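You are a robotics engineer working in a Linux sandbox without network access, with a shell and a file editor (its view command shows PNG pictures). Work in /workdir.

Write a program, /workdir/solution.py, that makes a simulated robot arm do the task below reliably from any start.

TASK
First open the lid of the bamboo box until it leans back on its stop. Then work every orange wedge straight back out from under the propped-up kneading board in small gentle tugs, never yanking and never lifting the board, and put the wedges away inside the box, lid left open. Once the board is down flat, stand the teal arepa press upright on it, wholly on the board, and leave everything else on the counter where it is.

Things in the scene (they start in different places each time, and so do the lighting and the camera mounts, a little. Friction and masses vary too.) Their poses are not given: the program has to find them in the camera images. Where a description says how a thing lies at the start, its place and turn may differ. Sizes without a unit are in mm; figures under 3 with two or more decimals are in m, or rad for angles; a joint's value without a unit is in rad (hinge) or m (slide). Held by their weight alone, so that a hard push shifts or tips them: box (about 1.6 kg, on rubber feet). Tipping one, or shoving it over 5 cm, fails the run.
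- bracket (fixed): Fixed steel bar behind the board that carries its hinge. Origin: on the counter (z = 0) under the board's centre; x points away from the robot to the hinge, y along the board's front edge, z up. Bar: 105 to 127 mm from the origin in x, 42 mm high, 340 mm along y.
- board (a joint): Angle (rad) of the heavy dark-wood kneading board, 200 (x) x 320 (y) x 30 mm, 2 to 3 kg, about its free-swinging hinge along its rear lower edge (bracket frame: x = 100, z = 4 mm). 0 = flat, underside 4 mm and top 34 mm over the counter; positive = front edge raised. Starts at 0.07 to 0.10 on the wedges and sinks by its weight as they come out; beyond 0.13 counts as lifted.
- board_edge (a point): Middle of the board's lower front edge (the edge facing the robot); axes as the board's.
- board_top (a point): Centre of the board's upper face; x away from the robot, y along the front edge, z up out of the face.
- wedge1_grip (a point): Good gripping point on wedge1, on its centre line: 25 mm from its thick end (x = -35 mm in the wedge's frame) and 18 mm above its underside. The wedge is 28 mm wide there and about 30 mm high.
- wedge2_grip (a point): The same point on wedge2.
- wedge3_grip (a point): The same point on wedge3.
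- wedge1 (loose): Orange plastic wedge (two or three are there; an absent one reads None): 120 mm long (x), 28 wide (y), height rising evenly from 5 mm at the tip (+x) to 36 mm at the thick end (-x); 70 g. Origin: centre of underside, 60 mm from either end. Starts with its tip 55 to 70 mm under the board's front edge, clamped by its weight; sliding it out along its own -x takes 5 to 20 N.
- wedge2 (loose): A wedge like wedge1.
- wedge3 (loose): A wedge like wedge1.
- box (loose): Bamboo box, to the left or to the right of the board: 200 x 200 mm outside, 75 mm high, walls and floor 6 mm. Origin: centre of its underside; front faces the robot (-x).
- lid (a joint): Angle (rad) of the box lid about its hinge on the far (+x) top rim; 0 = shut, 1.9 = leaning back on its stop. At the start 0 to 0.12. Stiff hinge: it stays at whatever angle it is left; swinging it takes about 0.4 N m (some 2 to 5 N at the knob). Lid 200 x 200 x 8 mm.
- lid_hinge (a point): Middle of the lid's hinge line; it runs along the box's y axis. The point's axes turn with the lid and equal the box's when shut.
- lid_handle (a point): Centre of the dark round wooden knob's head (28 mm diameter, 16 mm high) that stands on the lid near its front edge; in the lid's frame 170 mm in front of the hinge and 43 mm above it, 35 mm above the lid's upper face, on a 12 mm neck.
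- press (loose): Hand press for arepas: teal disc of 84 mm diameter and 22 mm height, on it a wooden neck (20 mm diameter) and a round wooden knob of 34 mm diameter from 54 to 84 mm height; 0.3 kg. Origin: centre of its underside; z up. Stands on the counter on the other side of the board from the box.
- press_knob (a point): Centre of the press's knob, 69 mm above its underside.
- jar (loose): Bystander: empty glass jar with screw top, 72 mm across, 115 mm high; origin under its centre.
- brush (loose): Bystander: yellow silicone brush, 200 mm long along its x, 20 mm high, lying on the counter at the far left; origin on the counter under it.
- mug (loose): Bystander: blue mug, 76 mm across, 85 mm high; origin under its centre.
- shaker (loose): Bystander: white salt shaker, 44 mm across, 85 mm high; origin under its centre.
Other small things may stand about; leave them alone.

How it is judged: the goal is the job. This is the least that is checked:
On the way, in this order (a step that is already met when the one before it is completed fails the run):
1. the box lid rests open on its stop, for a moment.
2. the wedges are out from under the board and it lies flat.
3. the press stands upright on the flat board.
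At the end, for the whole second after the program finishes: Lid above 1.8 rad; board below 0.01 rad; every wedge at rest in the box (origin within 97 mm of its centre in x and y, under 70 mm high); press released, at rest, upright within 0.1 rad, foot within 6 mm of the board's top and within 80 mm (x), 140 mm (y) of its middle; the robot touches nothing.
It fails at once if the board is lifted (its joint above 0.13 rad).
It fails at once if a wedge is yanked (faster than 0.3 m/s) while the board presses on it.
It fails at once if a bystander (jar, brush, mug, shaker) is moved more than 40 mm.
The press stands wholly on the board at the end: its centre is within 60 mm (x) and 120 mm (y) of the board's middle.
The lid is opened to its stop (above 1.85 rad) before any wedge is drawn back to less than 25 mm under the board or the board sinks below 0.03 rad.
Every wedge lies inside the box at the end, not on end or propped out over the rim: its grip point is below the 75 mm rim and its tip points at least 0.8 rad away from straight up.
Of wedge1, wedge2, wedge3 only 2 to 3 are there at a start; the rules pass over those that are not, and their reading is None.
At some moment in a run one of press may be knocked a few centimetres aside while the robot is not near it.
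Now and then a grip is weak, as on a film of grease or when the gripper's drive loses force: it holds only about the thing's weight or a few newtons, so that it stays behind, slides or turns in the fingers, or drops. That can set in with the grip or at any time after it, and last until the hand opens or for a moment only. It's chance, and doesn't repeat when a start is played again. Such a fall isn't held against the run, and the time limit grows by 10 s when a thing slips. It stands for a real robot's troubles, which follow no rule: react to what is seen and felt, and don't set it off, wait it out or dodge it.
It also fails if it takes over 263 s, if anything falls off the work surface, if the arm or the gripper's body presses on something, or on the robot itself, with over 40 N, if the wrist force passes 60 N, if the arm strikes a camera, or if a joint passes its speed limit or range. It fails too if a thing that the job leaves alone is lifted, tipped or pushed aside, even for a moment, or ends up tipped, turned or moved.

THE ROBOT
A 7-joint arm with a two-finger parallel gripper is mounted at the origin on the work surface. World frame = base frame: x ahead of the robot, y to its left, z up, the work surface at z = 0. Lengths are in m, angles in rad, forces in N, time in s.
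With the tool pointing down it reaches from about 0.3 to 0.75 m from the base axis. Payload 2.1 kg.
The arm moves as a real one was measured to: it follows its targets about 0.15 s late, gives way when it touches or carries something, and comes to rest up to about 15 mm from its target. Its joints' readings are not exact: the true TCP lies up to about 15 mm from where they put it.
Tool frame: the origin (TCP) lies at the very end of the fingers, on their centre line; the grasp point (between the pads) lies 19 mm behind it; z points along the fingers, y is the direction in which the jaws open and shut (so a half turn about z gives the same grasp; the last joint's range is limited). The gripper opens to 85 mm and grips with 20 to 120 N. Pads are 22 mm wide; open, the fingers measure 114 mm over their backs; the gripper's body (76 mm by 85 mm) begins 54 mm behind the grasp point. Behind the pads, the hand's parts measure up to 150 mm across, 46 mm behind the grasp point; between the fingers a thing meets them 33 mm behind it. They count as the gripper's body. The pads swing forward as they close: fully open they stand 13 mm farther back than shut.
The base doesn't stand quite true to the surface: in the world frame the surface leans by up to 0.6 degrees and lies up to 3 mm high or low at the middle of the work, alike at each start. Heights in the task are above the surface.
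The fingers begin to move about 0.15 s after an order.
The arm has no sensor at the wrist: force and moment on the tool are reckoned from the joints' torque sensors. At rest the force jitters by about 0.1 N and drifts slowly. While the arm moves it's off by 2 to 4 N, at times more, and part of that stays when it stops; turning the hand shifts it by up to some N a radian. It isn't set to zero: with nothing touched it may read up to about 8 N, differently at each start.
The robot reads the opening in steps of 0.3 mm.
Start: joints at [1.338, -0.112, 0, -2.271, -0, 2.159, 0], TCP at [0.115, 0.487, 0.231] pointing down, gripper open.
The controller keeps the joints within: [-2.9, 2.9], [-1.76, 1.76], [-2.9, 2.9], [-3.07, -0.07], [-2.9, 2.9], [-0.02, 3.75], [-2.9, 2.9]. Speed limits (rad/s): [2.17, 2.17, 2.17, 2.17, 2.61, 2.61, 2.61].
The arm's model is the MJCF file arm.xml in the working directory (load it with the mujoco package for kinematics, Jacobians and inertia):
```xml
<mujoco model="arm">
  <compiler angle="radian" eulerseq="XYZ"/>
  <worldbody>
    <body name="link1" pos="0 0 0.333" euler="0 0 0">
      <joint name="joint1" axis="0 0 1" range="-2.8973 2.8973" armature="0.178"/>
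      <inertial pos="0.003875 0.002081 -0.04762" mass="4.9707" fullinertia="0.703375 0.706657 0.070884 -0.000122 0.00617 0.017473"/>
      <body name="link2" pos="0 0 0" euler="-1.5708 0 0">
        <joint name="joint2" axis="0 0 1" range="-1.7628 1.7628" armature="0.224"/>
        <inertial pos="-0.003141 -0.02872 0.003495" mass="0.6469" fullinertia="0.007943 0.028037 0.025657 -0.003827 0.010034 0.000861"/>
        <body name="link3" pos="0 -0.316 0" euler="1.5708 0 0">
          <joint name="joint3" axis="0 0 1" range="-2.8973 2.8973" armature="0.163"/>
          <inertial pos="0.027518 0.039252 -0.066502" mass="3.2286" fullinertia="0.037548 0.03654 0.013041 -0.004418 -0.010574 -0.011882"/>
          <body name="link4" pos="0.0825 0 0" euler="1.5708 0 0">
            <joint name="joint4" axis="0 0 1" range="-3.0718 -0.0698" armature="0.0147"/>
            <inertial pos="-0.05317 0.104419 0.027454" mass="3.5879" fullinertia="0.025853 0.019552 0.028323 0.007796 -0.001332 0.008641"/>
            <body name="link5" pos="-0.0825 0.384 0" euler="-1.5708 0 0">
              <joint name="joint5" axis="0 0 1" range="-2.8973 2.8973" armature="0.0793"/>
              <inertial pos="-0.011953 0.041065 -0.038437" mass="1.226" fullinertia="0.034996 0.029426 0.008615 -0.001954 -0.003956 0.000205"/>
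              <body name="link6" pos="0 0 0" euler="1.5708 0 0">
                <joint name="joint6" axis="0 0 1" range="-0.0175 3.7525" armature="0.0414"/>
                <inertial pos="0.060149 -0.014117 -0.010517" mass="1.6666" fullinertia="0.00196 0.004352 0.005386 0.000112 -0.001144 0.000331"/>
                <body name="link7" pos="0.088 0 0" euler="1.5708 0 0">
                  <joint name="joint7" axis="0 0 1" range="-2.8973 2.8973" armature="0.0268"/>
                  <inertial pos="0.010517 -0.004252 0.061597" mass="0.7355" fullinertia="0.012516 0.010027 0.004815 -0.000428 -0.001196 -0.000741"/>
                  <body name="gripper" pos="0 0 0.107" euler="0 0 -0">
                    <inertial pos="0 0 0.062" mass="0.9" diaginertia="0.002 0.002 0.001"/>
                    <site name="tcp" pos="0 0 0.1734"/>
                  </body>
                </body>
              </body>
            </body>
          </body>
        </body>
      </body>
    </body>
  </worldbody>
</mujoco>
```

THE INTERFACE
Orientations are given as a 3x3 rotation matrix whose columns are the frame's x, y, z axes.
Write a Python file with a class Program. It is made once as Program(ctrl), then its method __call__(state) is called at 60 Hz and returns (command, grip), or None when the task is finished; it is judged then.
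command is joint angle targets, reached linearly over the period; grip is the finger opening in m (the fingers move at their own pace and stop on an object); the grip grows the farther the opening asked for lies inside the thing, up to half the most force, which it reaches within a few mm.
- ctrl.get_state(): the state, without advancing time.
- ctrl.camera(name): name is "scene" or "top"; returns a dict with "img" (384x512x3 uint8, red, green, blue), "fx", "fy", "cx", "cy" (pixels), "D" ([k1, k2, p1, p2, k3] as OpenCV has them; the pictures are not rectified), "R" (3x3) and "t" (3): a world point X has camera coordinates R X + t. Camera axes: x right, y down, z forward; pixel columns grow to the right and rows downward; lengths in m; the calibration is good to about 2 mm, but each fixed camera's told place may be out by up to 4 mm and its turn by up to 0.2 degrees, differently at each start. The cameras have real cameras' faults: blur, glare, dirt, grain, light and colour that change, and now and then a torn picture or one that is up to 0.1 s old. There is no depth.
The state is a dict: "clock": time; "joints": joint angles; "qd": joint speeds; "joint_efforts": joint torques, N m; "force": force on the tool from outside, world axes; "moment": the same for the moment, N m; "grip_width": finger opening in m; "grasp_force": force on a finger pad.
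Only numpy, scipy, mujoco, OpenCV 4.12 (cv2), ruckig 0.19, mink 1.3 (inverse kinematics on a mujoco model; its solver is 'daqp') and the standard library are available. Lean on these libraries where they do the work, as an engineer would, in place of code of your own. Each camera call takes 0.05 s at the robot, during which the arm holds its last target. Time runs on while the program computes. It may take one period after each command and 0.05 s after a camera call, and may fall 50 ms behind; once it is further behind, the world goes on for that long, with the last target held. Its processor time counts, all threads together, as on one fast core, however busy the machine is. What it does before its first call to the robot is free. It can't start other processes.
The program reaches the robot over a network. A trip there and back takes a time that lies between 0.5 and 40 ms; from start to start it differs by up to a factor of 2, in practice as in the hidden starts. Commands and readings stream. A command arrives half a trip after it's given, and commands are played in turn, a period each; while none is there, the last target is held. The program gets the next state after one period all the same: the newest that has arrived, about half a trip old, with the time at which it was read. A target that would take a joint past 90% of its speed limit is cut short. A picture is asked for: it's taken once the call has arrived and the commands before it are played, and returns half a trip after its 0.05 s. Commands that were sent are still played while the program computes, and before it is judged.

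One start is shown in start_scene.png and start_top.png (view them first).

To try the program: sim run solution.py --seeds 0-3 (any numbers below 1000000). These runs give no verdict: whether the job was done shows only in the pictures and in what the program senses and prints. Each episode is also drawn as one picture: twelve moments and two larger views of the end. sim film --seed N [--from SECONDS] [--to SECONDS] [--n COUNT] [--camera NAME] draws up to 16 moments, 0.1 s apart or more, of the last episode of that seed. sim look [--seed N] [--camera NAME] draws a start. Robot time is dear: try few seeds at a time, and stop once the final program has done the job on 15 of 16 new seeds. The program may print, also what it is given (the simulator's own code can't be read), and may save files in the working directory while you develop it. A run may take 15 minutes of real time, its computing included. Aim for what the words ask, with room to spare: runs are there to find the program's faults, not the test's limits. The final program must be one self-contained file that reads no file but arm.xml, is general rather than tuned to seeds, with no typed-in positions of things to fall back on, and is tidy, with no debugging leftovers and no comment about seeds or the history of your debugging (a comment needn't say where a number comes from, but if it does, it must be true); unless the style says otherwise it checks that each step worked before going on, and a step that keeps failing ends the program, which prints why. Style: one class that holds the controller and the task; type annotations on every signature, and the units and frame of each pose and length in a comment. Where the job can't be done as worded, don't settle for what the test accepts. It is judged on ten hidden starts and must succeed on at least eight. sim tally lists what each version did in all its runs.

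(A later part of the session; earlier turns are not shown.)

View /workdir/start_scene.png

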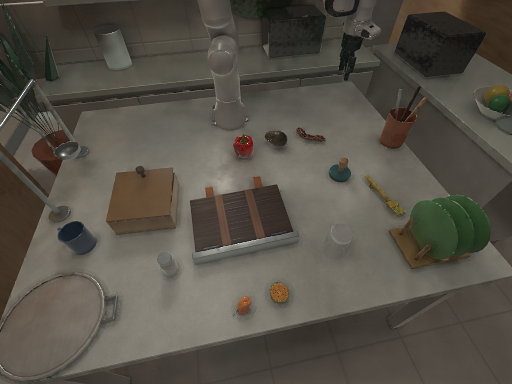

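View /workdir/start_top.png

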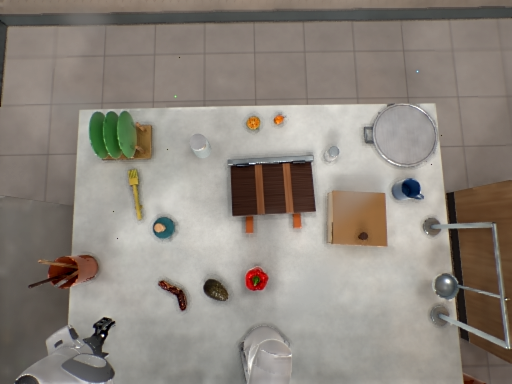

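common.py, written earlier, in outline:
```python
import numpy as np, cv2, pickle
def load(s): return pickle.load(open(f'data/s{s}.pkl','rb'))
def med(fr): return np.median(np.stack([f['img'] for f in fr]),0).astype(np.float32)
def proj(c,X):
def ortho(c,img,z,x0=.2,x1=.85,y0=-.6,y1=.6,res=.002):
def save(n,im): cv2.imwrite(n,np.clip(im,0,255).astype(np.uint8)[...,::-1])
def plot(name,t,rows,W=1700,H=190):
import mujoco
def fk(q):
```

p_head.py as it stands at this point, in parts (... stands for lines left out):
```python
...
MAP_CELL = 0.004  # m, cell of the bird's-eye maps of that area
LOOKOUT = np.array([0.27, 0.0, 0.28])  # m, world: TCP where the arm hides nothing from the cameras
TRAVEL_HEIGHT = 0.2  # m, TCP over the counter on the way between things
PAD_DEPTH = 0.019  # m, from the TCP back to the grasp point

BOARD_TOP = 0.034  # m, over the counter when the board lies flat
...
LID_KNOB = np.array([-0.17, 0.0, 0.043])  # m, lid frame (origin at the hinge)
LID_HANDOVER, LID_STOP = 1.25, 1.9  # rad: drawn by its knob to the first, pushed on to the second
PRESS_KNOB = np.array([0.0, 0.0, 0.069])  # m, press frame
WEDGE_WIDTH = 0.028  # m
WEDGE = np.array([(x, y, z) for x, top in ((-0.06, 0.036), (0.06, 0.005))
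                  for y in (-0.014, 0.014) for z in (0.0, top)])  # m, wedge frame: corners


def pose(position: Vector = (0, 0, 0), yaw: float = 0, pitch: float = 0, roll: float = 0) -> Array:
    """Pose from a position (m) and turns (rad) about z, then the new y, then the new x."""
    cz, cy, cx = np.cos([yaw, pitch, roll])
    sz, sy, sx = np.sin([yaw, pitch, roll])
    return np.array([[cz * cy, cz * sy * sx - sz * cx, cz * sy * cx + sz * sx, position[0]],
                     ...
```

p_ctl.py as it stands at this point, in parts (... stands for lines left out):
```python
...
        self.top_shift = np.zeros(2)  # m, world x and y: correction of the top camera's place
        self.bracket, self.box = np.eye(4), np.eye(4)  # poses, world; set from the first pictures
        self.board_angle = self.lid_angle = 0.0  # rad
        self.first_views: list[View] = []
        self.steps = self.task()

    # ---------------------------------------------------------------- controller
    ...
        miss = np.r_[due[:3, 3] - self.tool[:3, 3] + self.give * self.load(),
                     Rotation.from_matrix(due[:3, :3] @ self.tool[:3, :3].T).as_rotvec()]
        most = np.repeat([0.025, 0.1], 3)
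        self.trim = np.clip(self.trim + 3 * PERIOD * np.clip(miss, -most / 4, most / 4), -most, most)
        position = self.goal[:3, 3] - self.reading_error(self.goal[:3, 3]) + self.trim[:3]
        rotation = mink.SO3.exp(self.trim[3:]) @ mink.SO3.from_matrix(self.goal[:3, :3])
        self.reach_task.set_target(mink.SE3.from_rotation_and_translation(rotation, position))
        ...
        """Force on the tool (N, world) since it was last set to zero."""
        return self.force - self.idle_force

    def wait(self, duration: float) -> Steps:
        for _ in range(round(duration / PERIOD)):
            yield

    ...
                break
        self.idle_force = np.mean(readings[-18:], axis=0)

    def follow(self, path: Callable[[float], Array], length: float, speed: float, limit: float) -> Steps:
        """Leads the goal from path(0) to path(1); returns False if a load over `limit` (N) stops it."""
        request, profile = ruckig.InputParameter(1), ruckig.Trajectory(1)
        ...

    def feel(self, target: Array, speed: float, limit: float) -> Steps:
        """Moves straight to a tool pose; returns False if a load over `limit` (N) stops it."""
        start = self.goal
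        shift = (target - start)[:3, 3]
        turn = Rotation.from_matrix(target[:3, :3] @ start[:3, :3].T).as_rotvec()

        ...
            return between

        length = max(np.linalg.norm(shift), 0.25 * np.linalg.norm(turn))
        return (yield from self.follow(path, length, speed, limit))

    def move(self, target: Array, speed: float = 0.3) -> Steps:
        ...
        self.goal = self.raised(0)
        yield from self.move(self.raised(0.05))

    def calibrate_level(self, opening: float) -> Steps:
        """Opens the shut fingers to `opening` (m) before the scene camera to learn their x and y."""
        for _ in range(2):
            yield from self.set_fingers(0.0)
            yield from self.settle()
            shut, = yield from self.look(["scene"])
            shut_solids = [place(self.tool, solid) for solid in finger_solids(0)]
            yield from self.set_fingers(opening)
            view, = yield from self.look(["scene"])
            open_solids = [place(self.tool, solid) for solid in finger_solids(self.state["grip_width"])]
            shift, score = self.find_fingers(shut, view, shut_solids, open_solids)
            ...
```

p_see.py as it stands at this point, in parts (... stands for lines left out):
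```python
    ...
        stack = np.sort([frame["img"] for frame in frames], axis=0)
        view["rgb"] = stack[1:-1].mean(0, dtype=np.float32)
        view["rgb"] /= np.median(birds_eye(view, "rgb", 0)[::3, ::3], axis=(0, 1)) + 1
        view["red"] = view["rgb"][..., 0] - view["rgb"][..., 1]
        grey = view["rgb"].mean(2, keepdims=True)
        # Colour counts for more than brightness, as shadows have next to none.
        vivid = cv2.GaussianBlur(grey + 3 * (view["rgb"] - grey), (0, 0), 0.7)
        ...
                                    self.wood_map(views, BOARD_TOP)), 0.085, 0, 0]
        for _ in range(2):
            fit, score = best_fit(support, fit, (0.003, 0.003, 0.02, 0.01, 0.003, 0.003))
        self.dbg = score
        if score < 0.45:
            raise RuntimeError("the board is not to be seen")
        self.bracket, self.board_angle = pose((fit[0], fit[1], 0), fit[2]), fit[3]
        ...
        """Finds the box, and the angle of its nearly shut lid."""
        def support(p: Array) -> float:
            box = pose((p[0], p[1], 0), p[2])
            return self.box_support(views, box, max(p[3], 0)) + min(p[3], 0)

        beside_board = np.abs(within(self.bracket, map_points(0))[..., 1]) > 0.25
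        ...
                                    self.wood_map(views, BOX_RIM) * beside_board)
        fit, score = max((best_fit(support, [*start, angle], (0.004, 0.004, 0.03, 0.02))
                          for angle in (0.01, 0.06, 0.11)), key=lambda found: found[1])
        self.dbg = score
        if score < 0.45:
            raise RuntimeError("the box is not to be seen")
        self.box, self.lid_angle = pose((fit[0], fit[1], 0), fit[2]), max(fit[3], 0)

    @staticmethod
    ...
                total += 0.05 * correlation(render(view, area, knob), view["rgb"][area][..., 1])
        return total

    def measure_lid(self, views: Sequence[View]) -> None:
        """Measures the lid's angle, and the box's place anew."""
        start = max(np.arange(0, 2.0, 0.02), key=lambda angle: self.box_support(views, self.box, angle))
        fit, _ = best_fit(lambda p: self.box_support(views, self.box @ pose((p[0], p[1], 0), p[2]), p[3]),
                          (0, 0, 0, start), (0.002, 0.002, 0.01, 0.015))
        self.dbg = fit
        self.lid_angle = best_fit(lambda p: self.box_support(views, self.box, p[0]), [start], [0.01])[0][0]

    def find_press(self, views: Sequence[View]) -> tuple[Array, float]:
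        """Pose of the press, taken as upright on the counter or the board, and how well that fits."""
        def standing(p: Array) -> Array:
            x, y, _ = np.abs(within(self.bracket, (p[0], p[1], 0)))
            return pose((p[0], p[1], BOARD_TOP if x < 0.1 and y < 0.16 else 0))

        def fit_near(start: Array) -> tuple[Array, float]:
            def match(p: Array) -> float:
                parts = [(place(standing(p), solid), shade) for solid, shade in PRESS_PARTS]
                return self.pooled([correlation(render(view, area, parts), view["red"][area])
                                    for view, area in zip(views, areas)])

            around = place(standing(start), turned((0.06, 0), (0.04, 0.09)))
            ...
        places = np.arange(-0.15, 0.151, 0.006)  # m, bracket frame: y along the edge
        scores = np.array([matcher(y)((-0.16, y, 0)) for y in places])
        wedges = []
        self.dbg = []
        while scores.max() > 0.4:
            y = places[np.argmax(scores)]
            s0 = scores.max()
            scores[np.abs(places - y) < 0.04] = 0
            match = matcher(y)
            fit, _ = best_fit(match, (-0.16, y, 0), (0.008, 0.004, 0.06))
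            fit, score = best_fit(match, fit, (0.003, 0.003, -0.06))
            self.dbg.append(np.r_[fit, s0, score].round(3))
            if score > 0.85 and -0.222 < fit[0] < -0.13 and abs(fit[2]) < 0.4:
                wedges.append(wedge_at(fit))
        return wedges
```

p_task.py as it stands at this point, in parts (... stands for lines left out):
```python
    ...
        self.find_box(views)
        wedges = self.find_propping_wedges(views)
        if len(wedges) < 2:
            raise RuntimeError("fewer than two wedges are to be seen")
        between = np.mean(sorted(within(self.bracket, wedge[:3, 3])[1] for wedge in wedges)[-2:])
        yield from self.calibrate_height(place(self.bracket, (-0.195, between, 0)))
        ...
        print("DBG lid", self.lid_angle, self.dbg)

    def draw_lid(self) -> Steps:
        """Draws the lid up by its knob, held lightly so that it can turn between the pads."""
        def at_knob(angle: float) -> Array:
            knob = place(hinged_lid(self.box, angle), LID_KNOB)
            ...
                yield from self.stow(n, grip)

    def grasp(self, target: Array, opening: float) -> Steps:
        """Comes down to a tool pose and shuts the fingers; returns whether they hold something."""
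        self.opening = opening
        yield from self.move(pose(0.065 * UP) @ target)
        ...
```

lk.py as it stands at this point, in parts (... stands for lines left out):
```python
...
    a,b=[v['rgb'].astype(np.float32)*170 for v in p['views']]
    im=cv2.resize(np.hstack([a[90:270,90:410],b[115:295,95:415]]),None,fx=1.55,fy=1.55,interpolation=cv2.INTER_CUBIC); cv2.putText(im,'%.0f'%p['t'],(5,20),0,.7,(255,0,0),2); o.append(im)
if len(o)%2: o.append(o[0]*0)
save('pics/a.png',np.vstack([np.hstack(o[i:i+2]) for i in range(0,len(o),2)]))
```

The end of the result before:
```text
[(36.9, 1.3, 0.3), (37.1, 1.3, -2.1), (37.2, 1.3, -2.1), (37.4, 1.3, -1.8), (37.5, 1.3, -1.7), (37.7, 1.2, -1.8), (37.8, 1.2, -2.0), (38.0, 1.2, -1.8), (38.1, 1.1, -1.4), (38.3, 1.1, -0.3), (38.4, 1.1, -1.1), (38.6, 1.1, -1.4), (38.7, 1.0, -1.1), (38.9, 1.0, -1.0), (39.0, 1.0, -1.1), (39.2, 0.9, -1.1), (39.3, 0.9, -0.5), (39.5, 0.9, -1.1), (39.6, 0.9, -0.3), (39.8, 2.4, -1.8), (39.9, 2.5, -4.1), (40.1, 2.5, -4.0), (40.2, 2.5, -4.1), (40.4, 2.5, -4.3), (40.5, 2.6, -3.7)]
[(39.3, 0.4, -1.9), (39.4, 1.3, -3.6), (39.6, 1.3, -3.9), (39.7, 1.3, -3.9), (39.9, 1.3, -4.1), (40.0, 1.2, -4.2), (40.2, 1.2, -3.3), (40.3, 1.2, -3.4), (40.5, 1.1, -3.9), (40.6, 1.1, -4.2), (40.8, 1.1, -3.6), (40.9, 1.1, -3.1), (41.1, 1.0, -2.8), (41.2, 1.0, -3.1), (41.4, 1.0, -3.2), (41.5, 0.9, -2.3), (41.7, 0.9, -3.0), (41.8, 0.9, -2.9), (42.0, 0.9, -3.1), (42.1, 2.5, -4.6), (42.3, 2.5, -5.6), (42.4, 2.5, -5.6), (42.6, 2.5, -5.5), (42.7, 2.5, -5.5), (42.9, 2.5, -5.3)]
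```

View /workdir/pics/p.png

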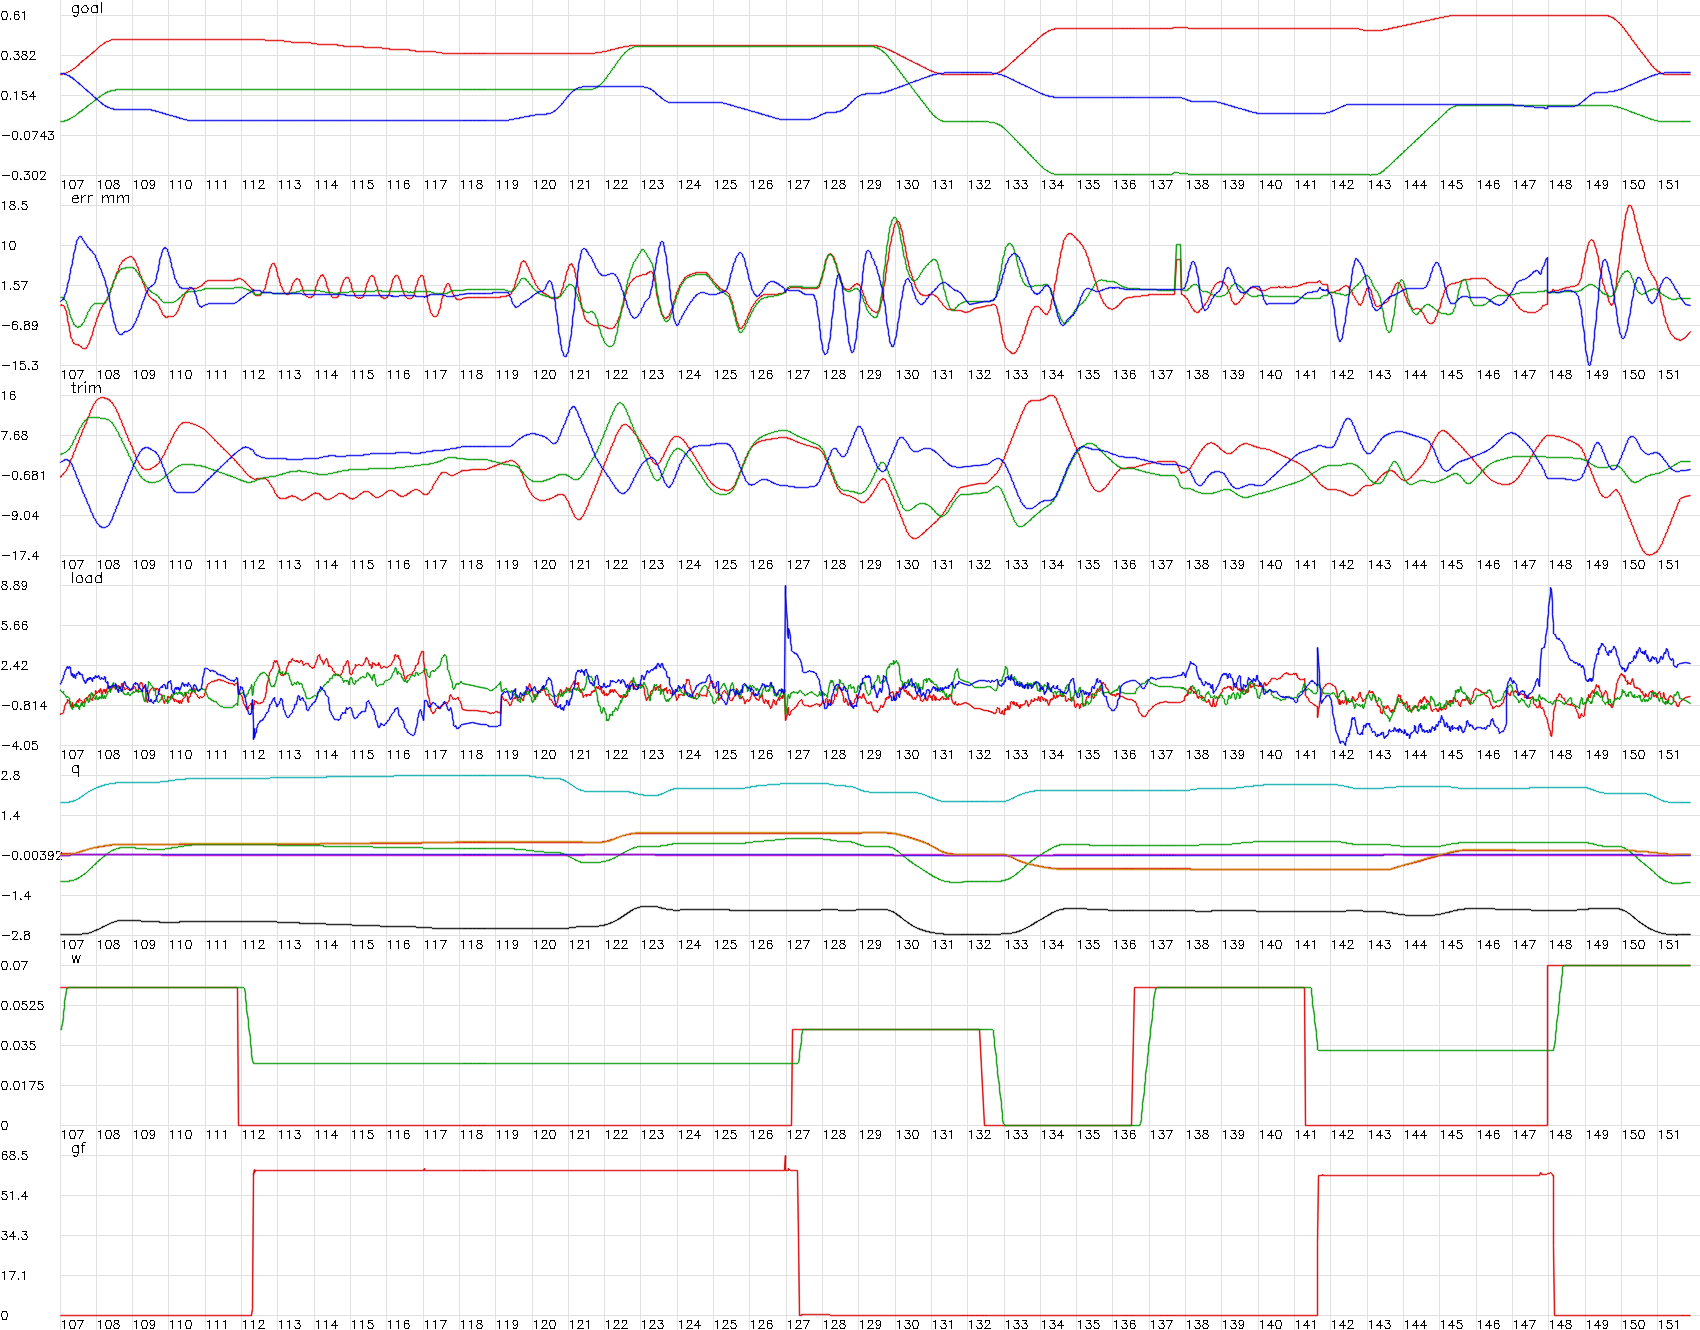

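```bash
cd /workdir; cat > ed.py <<'E'
def edit(f,*pairs):
    s=open(f).read()
    for a,b in zip(pairs[::2],pairs[1::2]):
        if isinstance(a,tuple):
            i=s.index(a[0]); j=s.index(a[1],i) if a[1] else len(s); s=s[:i]+b+s[j:]
        else:
            assert a in s,a; s=s.replace(a,b)
    open(f,'w').write(s)
E
python - <<'E'
from ed import edit
edit('p_head.py','WEDGE_WIDTH = 0.028  # m\n','',
'''# m, wedge frame: corners
''','''# m, wedge frame: corners
WEDGE_MIDDLE = np.array([-0.015, 0.0, 0.012])  # m, wedge frame: its centre of mass
WEDGE_TAIL = np.array([-0.038, 0.0, 0.006])  # m, wedge frame: the TCP when it is tugged out
# Places for the wedges: x and y (m, box frame), and a roll (rad) that keeps the hand off the wall.
SLOTS = ((0.014, 0.044, 0.3), (0.014, -0.044, -0.3), (-0.012, 0.0, 0.0))
''')
edit('p_ctl.py',
'''        self.first_views: list[View] = []
''','''        self.backdrop: list[Array] = []  # per camera: how orange the scene is without any wedge
        self.wedge_orange: list[float] = []  # per camera: how orange a wedge is
''',
'''        self.trim = np.clip(self.trim + 3 * PERIOD * np.clip(miss, -most / 4, most / 4), -most, most)
''','''        speed = np.linalg.norm((self.goal - due)[:3, 3]) / (LAG_PERIODS * PERIOD)
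        gain = 3 / (1 + (speed / 0.1) ** 2)  # 1/s; low in fast moves, where it would wind up
        self.trim = np.clip(self.trim + gain * PERIOD * np.clip(miss, -most / 4, most / 4), -most, most)
''',
('    def follow(','        start = self.goal\n'),'''    def halt(self) -> None:
        """Makes the hand's present position its goal."""
        self.goal = pose((self.tool - self.goal)[:3, 3]) @ self.goal
        self.recent_goals = deque([self.goal], maxlen=LAG_PERIODS)

    def follow(self, path: Callable[[float], Array], length: float, speed: float,
               stop: Callable[[], bool]) -> Steps:
        """Leads the goal from path(0) to path(1), `length` m; returns False if `stop` cuts it short."""
        request, profile = ruckig.InputParameter(1), ruckig.Trajectory(1)
        length = max(length, 1e-4)
        request.target_position, request.max_velocity = [length], [speed]
        request.max_acceleration, request.max_jerk = [0.6], [4.0]
        ruckig.Ruckig(1).calculate(request, profile)
        for time in np.arange(PERIOD, profile.duration + PERIOD, PERIOD):
            self.goal = path(profile.at_time(min(time, profile.duration))[0][0] / length)
            yield
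            if stop():
                self.halt()
                return False
        return True

    def feel(self, target: Array, speed: float, limit: float) -> Steps:
        """Moves straight to a tool pose (m/s); returns False if a load over `limit` (N) stops it."""
''',
"self.follow(path, length, speed, limit))","self.follow(path, length, speed, lambda: self.loaded(limit)))",
'''    def wait(self, duration: float) -> Steps:
''','''    def loaded(self, limit: float) -> bool:
        """Whether the load is over a limit (N)."""
        return bool(np.linalg.norm(self.load()) > limit)

    def holding(self) -> bool:
        """Whether the fingers, told to shut, are kept apart by a thing."""
        return bool(self.state["grip_width"] > 0.008)

    def wait(self, duration: float) -> Steps:
        """Keeps the goal for a time (s)."""
''',
('    def calibrate_level','        for _ in range(2):'),'''    def calibrate_level(self) -> Steps:
        """Opens the shut fingers before the scene camera to learn the TCP's true x and y here."""
''',"yield from self.set_fingers(opening)\n            view,","yield from self.set_fingers(READY_OPENING)\n            view,")
edit('p_head.py',"PAD_DEPTH =","READY_OPENING = 0.06  # m, between the fingers as they come down round a thing\nPAD_DEPTH =")
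edit('p_see.py',
'''        view["red"] = view["rgb"][..., 0] - view["rgb"][..., 1]
''','''        red, green, blue = cv2.split(view["rgb"])
        view["red"] = red - green
        view["orange"] = np.maximum(np.minimum(red - 2 * green + blue, 2 * (green - blue)), 0)
''',
"            return self.box_support(views, box, max(p[3], 0)) + min(p[3], 0)",
"            angle = np.clip(p[3], 0, 0.13)\n            return self.box_support(views, box, angle) - abs(p[3] - angle)",
"max(fit[3], 0)","np.clip(fit[3], 0, 0.13)",
('    def measure_lid','    def find_press'),'''    def measure_lid(self, views: Sequence[View]) -> None:
        """Measures the lid's angle, and follows the box if it has clearly moved."""
        def moved(p: Array) -> Array:
            return self.box @ pose((p[0], p[1], 0), p[2])

        angle = max(np.arange(0, 2.0, 0.005), key=lambda a: self.box_support(views, self.box, a))
        fit, _ = best_fit(lambda p: self.box_support(views, moved(p), p[3]),
                          (0, 0, 0, angle), (0.003, 0.003, 0.015, 0.015))
        print("DBG lid", angle, fit)
        if np.linalg.norm(fit[:2]) > 0.006 or abs(fit[2]) > 0.05:
            self.box, angle = moved(fit), fit[3]
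        self.lid_angle = angle

    def measure_board(self, views: Sequence[View]) -> None:
        """Measures the board's angle."""
        self.board_angle = max(np.arange(-0.03, 0.13, 0.003),
                               key=lambda angle: self.board_support(views, self.bracket, angle))

''',
('        self.dbg = []\n',None),'''        while scores.max() > 0.4:
            y = places[np.argmax(scores)]
            scores[np.abs(places - y) < 0.04] = 0
            match = matcher(y)
            start = max(product(np.arange(-0.23, -0.14, 0.01), [y], (-0.15, 0, 0.15)), key=match)
            fit, _ = best_fit(match, start, (0.006, 0.004, 0.06))
            fit, score = best_fit(match, fit, (0.003, 0.003, -0.06))
            print("DBG propping", fit, round(score, 3))
            if score > 0.8 and -0.225 < fit[0] < -0.13 and abs(fit[2]) < 0.4:
                wedges.append(wedge_at(fit))
        return wedges

    def learn_backdrop(self, views: Sequence[View], wedges: Sequence[Array]) -> None:
        """Notes the wedges' colour and the scene's own, from views with all wedges under the board."""
        board = place(hinged_board(self.bracket, self.board_angle), BOARD_SOLID)
        parts = [(place(wedge, WEDGE), 1.0) for wedge in wedges] + [(board, 0.0)]
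        for view in views:
            rows, columns = view["orange"].shape
            cover = render(view, (slice(0, rows), slice(0, columns)), parts)
            self.wedge_orange.append(max(float(view["orange"][cover > 0.7].mean()), 0.06))
            self.backdrop.append(cv2.GaussianBlur(view["orange"] * (cover < 0.01), (0, 0), 0.7))

    def wedge_evidence(self, views: Sequence[View]) -> list[View]:
        """The views with a layer that is 1 where a wedge shows and 0 where none does."""
        marked = []
        for view, backdrop, level in zip(views, self.backdrop, self.wedge_orange):
            gained = (view["orange"] - backdrop) / np.maximum(level - backdrop, 0.6 * level)
            marked.append({**view, "wedge": np.clip(1.3 * gained - 0.15, 0, 1)})
        return marked

    def ground(self, point: Array) -> float:
        """Height (m) of the counter, the board or the box's floor under a world point."""
        if np.abs(within(self.box, point)[:2]).max() < 0.1:
            return BOX_FLOOR
        x, y, _ = within(self.bracket, point)
        if abs(x) < 0.1 and abs(y) < 0.16:
            return BOARD_TOP + (0.1 - x) * max(self.board_angle, 0)
        return 0.0

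    def find_loose_wedges(self, views: Sequence[View], known: Sequence[Array], count: int) -> list[Array]:
        """Poses of up to `count` wedges besides the known ones, wherever they lie."""
        def rub_out(wedge: Array) -> None:
            for view in views:
                area = window(view, place(wedge, WEDGE), 4)
                view["wedge"][area] *= render(view, area, [(place(wedge, WEDGE), 1.0)]) < 0.02

        views, found = self.wedge_evidence(views), []
        for wedge in known:
            rub_out(wedge)
        for _ in range(count + 2):
            scene, top = (cv2.GaussianBlur(birds_eye(view, "wedge", 0.03), (0, 0), 0.014 / MAP_CELL)
                          for view in views)
            likely = top + 0.6 * scene
            if len(found) >= count or likely.max() < 0.22:
                break
            wedge, score = self.fit_loose_wedge(views, np.unravel_index(np.argmax(likely), likely.shape), likely)
            print("DBG loose", round(float(likely.max()), 2), round(score, 2), wedge[:3, 3], Rotation.from_matrix(wedge[:3, :3]).as_euler("ZYX"), self.stowed(wedge))
            rub_out(wedge)
            if score > 0.55:
                found.append(wedge)
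        return found

    def fit_loose_wedge(self, views: Sequence[View], cell: tuple[int, int], likely: Array) -> tuple[Array, float]:
        """Pose and fit of a wedge around a cell of `likely`, a bird's-eye map of wedge colour."""
        def lying(p: Vector, roll: float) -> Array:
            """p: x, y (m) of its middle and yaw (rad); if it is propped up, rise (m) and pitch (rad)."""
            rise, pitch = p[3:] if len(p) > 3 else (0, 0)
            wedge = pose((p[0], p[1], 0), p[2], pitch, roll) @ pose(-WEDGE_MIDDLE)
            return pose((floor + abs(rise) - place(wedge, WEDGE)[:, 2].min()) * UP) @ wedge

        def fit_from(start: Vector, roll: float) -> tuple[float, Array, float]:
            def match(p: Array) -> float:
                parts = [(place(lying(p, roll), WEDGE), 1.0)]
                return self.pooled([correlation(render(view, area, parts)[seen], view["wedge"][area][seen])
                                    for view, area, seen in zip(views, areas, clear)])

            fit, score = best_fit(match, start, (0.006, 0.006, 0.15, 0.01, 0.2)[:len(start)])
            return score, fit, roll

        points = map_points(0)
        spot = points[cell]
        floor = self.ground(spot)
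        areas = [window(view, spot + turned((0.085, floor), (0.07, floor + 0.06)), 0) for view in views]
        clear = [render(view, area, self.screens(view, spot + (floor + 0.015) * UP)) < 0.5
                 for view, area in zip(views, areas)]
        yaw = max(np.arange(0, np.pi, 0.15), key=lambda a: likely[
            (np.abs(within(pose(spot, a), points)[..., :2]) < (0.05, 0.01)).all(-1)].mean())
        best = max((fit_from((*spot[:2], yaw + flip), roll) for flip in (0, np.pi)
                    for roll in (0, np.pi / 2, -np.pi / 2)), key=lambda fit: fit[0] + 0.01 * (fit[2] == 0))
        propped = max((fit_from((*best[1][:2], best[1][2] + flip, 0, pitch), best[2])
                       for flip in (0, np.pi) for pitch in (-0.5, 0.5)), key=lambda fit: fit[0])
        score, fit, roll = propped if propped[0] > max(best[0] + 0.05, 0.75) else best
        return lying(fit, roll), score

    def screens(self, view: View, point: Array) -> list[Part]:
        """The lid, walls of the box and board, where they stand between a camera and a world point."""
        lid, board = hinged_lid(self.box, self.lid_angle), hinged_board(self.bracket, self.board_angle)
        ends = np.array([eye(view), point])
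        parts = []
        if within(lid, ends)[:, 2].prod() < 0:
            parts.append((place(lid, LID_SOLID), 1.0))
        for quarter in range(4):
            wall = self.box @ pose(yaw=quarter * np.pi / 2) @ pose((0.097, 0, 0))
            if within(wall, ends)[:, 0].prod() < 0:
                parts.append((place(wall, cuboid([0], (-0.1, 0.1), (0, BOX_RIM))), 1.0))
        if point[2] < BOARD_TOP and (within(board, ends)[:, 0] + 0.1).prod() < 0:
            parts.append((place(board, BOARD_SOLID), 1.0))
        return parts

    def stowed(self, wedge: Array) -> bool:
        """Whether a wedge at this pose lies down inside the box."""
        corners = within(self.box, place(wedge, WEDGE))
        return bool(np.abs(corners.mean(0)[:2]).max() < 0.09 and corners[:, 2].max() < BOX_RIM + 0.01)

    def held_wedge_lag(self, view: View, wedge: Array) -> float:
        """How far (m, along itself) a wedge in the fingers is seen to be short of this pose."""
        area = window(view, place(wedge, WEDGE), 4)
        board = place(hinged_board(self.bracket, self.board_angle), BOARD_SOLID)
        fingers = [place(self.tool, solid) for solid in finger_solids(self.state["grip_width"])]
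        seen = render(view, area, [(solid, 1.0) for solid in (board, *fingers)]) < 0.4

        def match(shift: Vector) -> float:
            drawn = render(view, area, [(place(wedge, WEDGE + (*shift, 0)), 1.0)])
            return correlation(drawn[seen], view["orange"][area][seen])

        return max(product(np.arange(-0.004, 0.04, 0.002), np.arange(-0.004, 0.005, 0.002)), key=match)[0]

''',"        self.dbg = score\n","")
E
cat > p_task.py <<'E'
    # ---------------------------------------------------------------- task

    def task(self) -> Steps:
        """The whole job; a step that keeps failing raises RuntimeError."""
        views = yield from self.look()
        self.find_board(views)
        self.find_box(views)
        wedges = self.find_propping_wedges(views)
        if len(wedges) < 2:
            raise RuntimeError("fewer than two wedges are to be seen")
        between = np.mean(sorted(within(self.bracket, wedge[:3, 3])[1] for wedge in wedges)[-2:])
        yield from self.calibrate_height(place(self.bracket, (-0.19, between, 0)))
        yield from self.calibrate_level()
        yield from self.move(self.raised(TRAVEL_HEIGHT))
        views = yield from self.open_lid()
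        wedges = max(wedges, self.find_propping_wedges(views), key=len)
        self.learn_backdrop(views, wedges)
        views = yield from self.clear_wedges(views, len(wedges))
        yield from self.stand_press(views)
        print("Done: lid on its stop, wedges in the box, press on the flat board.")

    def open_lid(self) -> Steps:
        """Opens the lid to its stop; returns the views that show it there."""
        for attempt in range(ATTEMPTS + 2):
            stop_felt = False
            if self.lid_angle < LID_HANDOVER - 0.25:
                yield from self.draw_lid(calibrate=attempt == 0)
            else:
                stop_felt = yield from self.push_lid()
            views = yield from self.survey()
            self.measure_lid(views)
            if self.lid_angle > LID_STOP - (0.05 if stop_felt else 0.015):
                return views
        raise RuntimeError(f"the lid does not open beyond {self.lid_angle:.2f} rad")

    def draw_lid(self, calibrate: bool) -> Steps:
        """Draws the lid up by its knob, held lightly so that it can turn between the pads."""
        def at_knob(share: float) -> Array:
            knob = place(hinged_lid(self.box, self.lid_angle + share * swing), LID_KNOB)
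            return hand(knob, heading(self.box), 0.15) @ pose(PAD_DEPTH * UP)

        swing = LID_HANDOVER - self.lid_angle
        above = pose(0.06 * UP) @ at_knob(0)
        self.opening = 0.0 if calibrate else READY_OPENING
        yield from self.move(above)
        if calibrate:
            yield from self.calibrate_level()
            yield from self.move(above)
        yield from self.settle()
        if (yield from self.feel(at_knob(0), 0.06, 8)):
            yield from self.settle()
            self.give = 0.0015
            yield from self.set_fingers(0.033)
            while self.state["grasp_force"] < 8 and self.opening > 0.024:
                self.opening -= 0.004 * PERIOD
                yield
            yield from self.wait(0.3)
            print("DBG knob", round(self.opening, 4), self.state["grip_width"], round(self.state["grasp_force"], 1), self.load())
            yield from self.follow(at_knob, 0.175 * swing, 0.06, lambda: self.loaded(13))
            yield from self.wait(0.2)
            yield from self.set_fingers(READY_OPENING)
            self.give = 0.0
        lid_top = place(hinged_lid(self.box, LID_HANDOVER), LID_SOLID)[:, 2].max()
        yield from self.move(self.raised(lid_top + 0.04), 0.15)

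    def push_lid(self) -> Steps:
        """Pushes the raised lid back from inside; returns whether its stop was felt."""
        def behind_lid(angle: float) -> Array:
            contact = place(hinged_lid(self.box, angle), (-radius, 0, 0))
            return hand(contact, heading(self.box), 0.4) @ pose((-0.011, 0, 0))

        def sweep(first: float, last: float, speed: float, pad_limit: float) -> Steps:
            return (yield from self.follow(
                lambda share: behind_lid(first + share * (last - first)), radius * (last - first), speed,
                lambda: self.loaded(9) or self.state["grasp_force"] > pad_limit))

        radius = 0.172  # m, from the hinge to where the fingertips push
        near_stop = LID_STOP - 0.09
        start = min(self.lid_angle, near_stop) - 0.17
        self.opening = 0.02
        yield from self.move(pose(-0.04 * self.box[:3, 0]) @ behind_lid(start))
        yield from self.move(behind_lid(start))
        yield from self.settle()
        self.give = 0.001
        yield from sweep(start, near_stop, 0.05, np.inf)
        # The pads feel the step from the hinge's friction to the stop far better than the joints do.
        pad_limit = max(self.state["grasp_force"], 1.0) + 0.7
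        stop_felt = not (yield from sweep(near_stop, LID_STOP + 0.08, 0.015, pad_limit))
        print("DBG push", stop_felt, round(pad_limit, 2), round(self.state["grasp_force"], 2), (self.tool - behind_lid(LID_STOP))[:3, 3])
        yield from self.wait(0.2)
        self.give = 0.0
        yield from self.move(pose(-0.08 * self.box[:3, 0]) @ self.goal)
        return stop_felt

    def clear_wedges(self, views: list[View], count: int) -> Steps:
        """Brings all `count` wedges into the box; returns the views that show them there."""
        released = 0  # wedges that were let go of inside the box
        for attempt in range(count + ATTEMPTS + 1):
            self.measure_board(views)
            propping = self.find_propping_wedges(views)
            loose = self.find_loose_wedges(views, propping, count - len(propping))
            inside = [wedge for wedge in loose if self.stowed(wedge)]
            strays = [wedge for wedge in loose if not self.stowed(wedge)]
            print("DBG round", round(self.state["clock"], 1), len(propping), len(inside), len(strays), round(self.board_angle, 3))
            if not propping and not strays:
                if max(len(inside), released) == count or released > count:
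                    if self.board_angle < 0.02:
                        return views
            elif attempt < count + ATTEMPTS:
                if strays:
                    ahead = yield from self.pick_stray(strays[0], attempt)
                else:
                    ahead = yield from self.tug_out(propping[0])
                if ahead is not None:
                    released += yield from self.stow(self.free_slot(inside, released), ahead)
                yield from self.let_go()
            views = yield from self.survey()
        raise RuntimeError(f"{len(inside)} of {count} wedges are seen in the box, {len(propping)} under the "
                           f"board and {len(strays)} astray; the board is at {self.board_angle:.2f} rad")

    def free_slot(self, inside: Sequence[Array], released: int) -> tuple[float, float, float]:
        """The next slot of the box in turn that no seen wedge is near, or else the roomiest."""
        def room(slot: Vector) -> float:
            spines = [within(self.box, place(wedge, (x, 0, 0.01))) for wedge in inside for x in (-0.04, 0, 0.04)]
            return min([abs(y - slot[1]) for _, y, _ in spines] + [0.03])

        return max(SLOTS[released % 3:] + SLOTS[:released % 3], key=room)

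    def grasp(self, target: Array, opening: float = READY_OPENING) -> Steps:
        """Comes down to a tool pose and shuts the fingers; returns whether they hold something."""
        self.opening = opening
        yield from self.move(pose(0.065 * UP) @ target)
        yield from self.settle()
        if not (yield from self.feel(target, 0.06, 8)):
            print("DBG blocked", (self.tool - target)[:3, 3])
            if self.tool[2, 3] > target[2, 3] + 0.008:
                return False
            yield from self.move(pose(0.004 * UP) @ self.goal)
        yield from self.settle()
        self.give = 0.001
        yield from self.set_fingers(0.0)
        print("DBG grasp", round(self.state["grip_width"], 4), round(self.state["grasp_force"], 1), self.load(), (self.tool - self.goal)[:3, 3])
        self.halt()
        self.give = 0.0
        return self.holding()

    def let_go(self) -> Steps:
        """Opens the fingers a little and draws the hand up and away."""
        yield from self.set_fingers(self.state["grip_width"] + 0.015)
        yield from self.move(self.goal @ pose(-0.04 * UP), 0.1)
        yield from self.move(self.raised(max(self.goal[2, 3], 0.16)))

    def tug_out(self, wedge: Array) -> Steps:
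        """Works a wedge back along its own axis in short tugs, and lifts it once its tip is clear.

        Returns how far (m) the wedge's origin lies ahead of the fingers, or None if it is not in hand.
        """
        if not (yield from self.grasp(hand(place(wedge, WEDGE_TAIL), heading(wedge)))):
            return None
        start = self.goal
        distance = max(within(self.bracket, place(wedge, WEDGE))[:, 0].max() + 0.112, 0)
        self.give = 0.0003
        for way in np.linspace(0, distance, int(distance / 0.011) + 2)[1:]:
            free = yield from self.feel(pose(-way * wedge[:3, 0]) @ start, 0.035, 30)
            yield from self.wait(0.2)
            if not (free and self.holding()):
                break
        self.give = 0.0
        if not (free and self.holding()):
            print("A wedge stayed behind.")
            return None
        yield from self.settle()
        view, = yield from self.look(["scene"])
        print("DBG lag", round(self.held_wedge_lag(view, pose((self.tool - start)[:3, 3]) @ wedge), 3))
        if self.held_wedge_lag(view, pose((self.tool - start)[:3, 3]) @ wedge) > 0.009:
            print("A wedge slid in the fingers.")
            return None
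        low = self.goal
        if not (yield from self.feel(self.raised(0.04), 0.04, 5)):
            print("A wedge's tip is still caught.")
            yield from self.feel(low, 0.04, 15)
            return None
        return -WEDGE_TAIL[0]

    def pick_stray(self, wedge: Array, attempt: int) -> Steps:
        """Grasps a wedge that has dropped, at another place along it at each attempt.

        Returns how far (m) the wedge's origin lies ahead of the fingers, or None if it is not in hand.
        """
        print("Picking up a stray wedge.")
        grip = place(wedge, WEDGE_MIDDLE + ((0, -0.022, 0.022)[attempt % 3], 0, 0))
        grip[2] = max(grip[2] - 0.012, self.ground(grip) + 0.005)
        target = hand(grip, (heading(wedge) + np.pi / 2) % np.pi - np.pi / 2)
        yield from self.move(pose((TRAVEL_HEIGHT - grip[2]) * UP) @ target)
        if (yield from self.grasp(target, 0.052)):
            return within(target, wedge[:3, 3])[0]
        return None

    def stow(self, slot: Vector, ahead: float) -> Steps:
        """Lowers the held wedge into a slot of the box; returns whether it is still held there.

        `ahead` (m) is how far the wedge's origin lies ahead of the fingers.
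        """
        x, y, roll = slot
        target = hand(place(self.box, (x - ahead, y, BOX_FLOOR + 0.01 + 0.02 * abs(roll))),
                      heading(self.box), roll=roll)
        for waypoint in (self.raised(TRAVEL_HEIGHT), pose((0.19 - target[2, 3]) * UP) @ target,
                         pose((0.14 - target[2, 3]) * UP) @ target):
            yield from self.move(waypoint)
            if not self.holding():
                print("A wedge has dropped.")
                return False
        yield from self.settle()
        if (yield from self.feel(pose(0.02 * UP) @ target, 0.08, 6)):
            yield from self.feel(target, 0.04, 6)
        yield from self.wait(0.15)
        print("DBG stow", round(self.tool[2, 3] - target[2, 3], 4), round(self.state["grip_width"], 4), round(self.state["grasp_force"], 1))
        if self.holding() and self.tool[2, 3] > target[2, 3] + 0.045:
            print("A wedge hangs tip down; laying it over backwards.")
            yield from self.move(pose(0.015 * UP) @ self.goal)
            yield from self.feel(hand(place(self.box, (0.02, y / 2, self.goal[2, 3])), heading(self.box)), 0.05, 5)
            yield from self.feel(self.raised(0.03), 0.04, 6)
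            yield from self.feel(hand(place(self.box, (-0.02, y / 2, 0.06)), heading(self.box), 0.4), 0.05, 10)
        return self.holding()

    def stand_press(self, views: list[View]) -> Steps:
        """Stands the press in the middle of the board."""
        set_down = False
        for attempt in range(ATTEMPTS + 1):
            press, score = self.find_press(views)
            x, y, _ = np.abs(within(self.bracket, press[:3, 3]))
            print("DBG press", round(self.state["clock"], 1), within(self.bracket, press[:3, 3]), round(score, 2))
            if score > 0.5 and set_down and x < 0.035 and y < 0.08:
                return
            if score > 0.5 and attempt < ATTEMPTS:
                set_down = yield from self.carry_press(press, self.yaw_clear_of_jar(views, press), attempt == 0)
                yield from self.set_fingers(READY_OPENING)
                yield from self.move(self.raised(TRAVEL_HEIGHT), 0.15)
            views = yield from self.survey()
        raise RuntimeError("the press is not seen standing in the middle of the board")

    def yaw_clear_of_jar(self, views: Sequence[View], press: Array) -> float:
        """Yaw (rad, world) for the hand on the press that turns its narrow side to a jar close by."""
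        distance = np.linalg.norm((map_points(0) - press[:3, 3])[..., :2], axis=-1)
        off_board = (np.abs(within(self.bracket, map_points(0))[..., :2]) > (0.13, 0.19)).any(-1)
        jar = self.search_outline(views, JAR_EDGES, [0.0], (distance > 0.07) & (distance < 0.35) & off_board)
        dx, dy = jar[:2] - press[:2, 3]
        print("DBG jar", jar[:2], round(np.hypot(dx, dy), 3))
        return float(np.clip(np.arctan2(dy, dx), -1.2, 1.2)) if np.hypot(dx, dy) < 0.13 and dx > 0 else 0.0

    def carry_press(self, press: Array, yaw: float, calibrate: bool) -> Steps:
        """Carries the press low to the board's middle; returns whether it touched down as it should."""
        target = hand(place(press, PRESS_KNOB), yaw) @ pose(PAD_DEPTH * UP)
        self.opening = 0.0 if calibrate else READY_OPENING
        yield from self.move(pose(0.09 * UP) @ target)
        if calibrate:
            yield from self.calibrate_level()
        if not (yield from self.grasp(target)):
            return False
        landing = self.tool[2, 3] - press[2, 3] + BOARD_TOP  # m: the TCP's height at touch-down
        x, y, _ = within(self.bracket, self.goal[:3, 3])
        # The way (m, bracket frame) keeps to the robot's side, away from what stands round the hinge.
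        way = [(x, y), (min(x, -0.12), y), (0, 0)] if abs(y) > 0.16 else [(x, y), (0, 0)]
        for spot in way:
            target = hand(place(self.bracket, (*spot, landing + 0.025)), yaw)
            if not (yield from self.feel(target, 0.15, 12)) or not self.holding():
                print("The press has slipped.")
                break
        if not self.holding():
            return False
        yield from self.settle()
        touched = not (yield from self.feel(self.raised(0.04), 0.02, 5))
        print("DBG down", touched, round(self.tool[2, 3] - landing, 4))
        return touched and self.holding() and abs(self.tool[2, 3] - landing) < 0.015
E
cat > t2.py <<'E'
import pickle,sys,time
from common import save
exec(''.join(open(f).read() for f in ('p_head.py','p_ctl.py','p_see.py','p_task.py')))
np.set_printoptions(suppress=True,linewidth=220,precision=3); cv2.setNumThreads(1)
def mk(p):
    P=Program.__new__(Program); P.top_shift=np.zeros(2); P.backdrop=[]; P.wedge_orange=[]; P.box=p['box']; P.bracket=p['bracket']; P.board_angle=.08; P.lid_angle=1.9; return P
def views(P,p): return [P.make_view('scene',[{**{k:x for k,x in v.items() if k!='rgb'},'img':v['rgb'].astype(np.float32)*200}]*3) for v in p['views']]
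if __name__=='__main__':
  o=[]
  for n in sys.argv[1:]:
    L,K=pickle.load(open(f'data/{n}.pkl','rb')); K=[p for p in K if len(p['views'])==2 and abs(p['tool'][0,3]-.27)<.02]
    P=mk(K[-1]); V=views(P,K[1]); P.measure_board(V); W=P.find_propping_wedges(V); P.learn_backdrop(V,W); print(n,P.wedge_orange)
    for p in K[2:]:
        V=views(P,p); t=time.process_time(); P.measure_board(V); w=P.find_propping_wedges(V); l=P.find_loose_wedges(V,w,len(W)-len(w)); print('==',p['t'],len(w),len(l),round(P.board_angle,3),round(time.process_time()-t,2))
    E=P.wedge_evidence(V); r=[]
    for v,a in zip(E,[(slice(90,270),slice(70,430)),(slice(115,295),slice(75,435))]):
        r+=[v['rgb'][a]*170,np.repeat(v['wedge'][a][...,None],3,2)*255]
    o.append(cv2.resize(np.hstack(r),None,fx=1.35,fy=1.35))
  save('pics/a.png',np.vstack(o))
E
python t2.py r1 r2 | grep -v propping
```

View /workdir/pics/a.png

```text
r1 [0.2129017412662506, 0.23849134147167206]
== 54.85 3 0 0.066 0.13
== 56.0167 3 0 0.066 0.14
DBG loose 1.36 0.99 [0.497 0.481 0.006] [-0.004  0.     0.   ] True
== 81.85 2 1 0.066 0.34
DBG loose 1.35 0.72 [0.497 0.481 0.006] [-0.005  0.     0.   ] True
DBG loose 1.25 0.95 [0.497 0.385 0.006] [-0.  0.  0.] True
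== 106.825 1 2 0.063 0.55
DBG loose 1.54 0.5 [0.47  0.409 0.006] [-0.439  0.     0.   ] True
DBG loose 1.37 0.68 [0.485 0.456 0.006] [-0.675  0.     0.   ] True
DBG loose 0.73 0.6 [0.509 0.497 0.02 ] [ 2.857  0.    -1.571] True
DBG loose 0.72 0.63 [0.452 0.363 0.02 ] [2.423 0.    1.571] True
== 132.4583 0 3 -0.018 0.95
DBG loose 1.53 0.5 [0.47  0.409 0.006] [-0.435  0.     0.   ] True
DBG loose 1.37 0.68 [0.486 0.455 0.006] [-0.677  0.     0.   ] True
DBG loose 0.73 0.6 [0.507 0.498 0.02 ] [ 2.858  0.    -1.571] True
DBG loose 0.72 0.62 [0.451 0.363 0.02 ] [2.42  0.    1.571] True
== 152.2917 0 3 -0.018 0.86
r2 [0.16781161725521088, 0.19139564037322998]
== 56.2667 2 0 0.078 0.11
== 57.475 2 0 0.078 0.11
DBG loose 0.89 0.94 [0.426 0.405 0.006] [0.116 0.    0.   ] True
== 83.5333 1 1 0.075 0.33
DBG loose 1.15 0.82 [0.435 0.312 0.006] [0.138 0.    0.   ] True
DBG loose 0.88 0.94 [0.427 0.406 0.006] [0.114 0.    0.   ] True
== 108.775 0 2 -0.012 0.49
DBG loose 1.15 0.83 [0.433 0.312 0.006] [0.121 0.    0.   ] True
DBG loose 0.86 0.93 [0.426 0.406 0.006] [0.104 0.    0.   ] True
== 128.0833 0 2 -0.012 0.56
```

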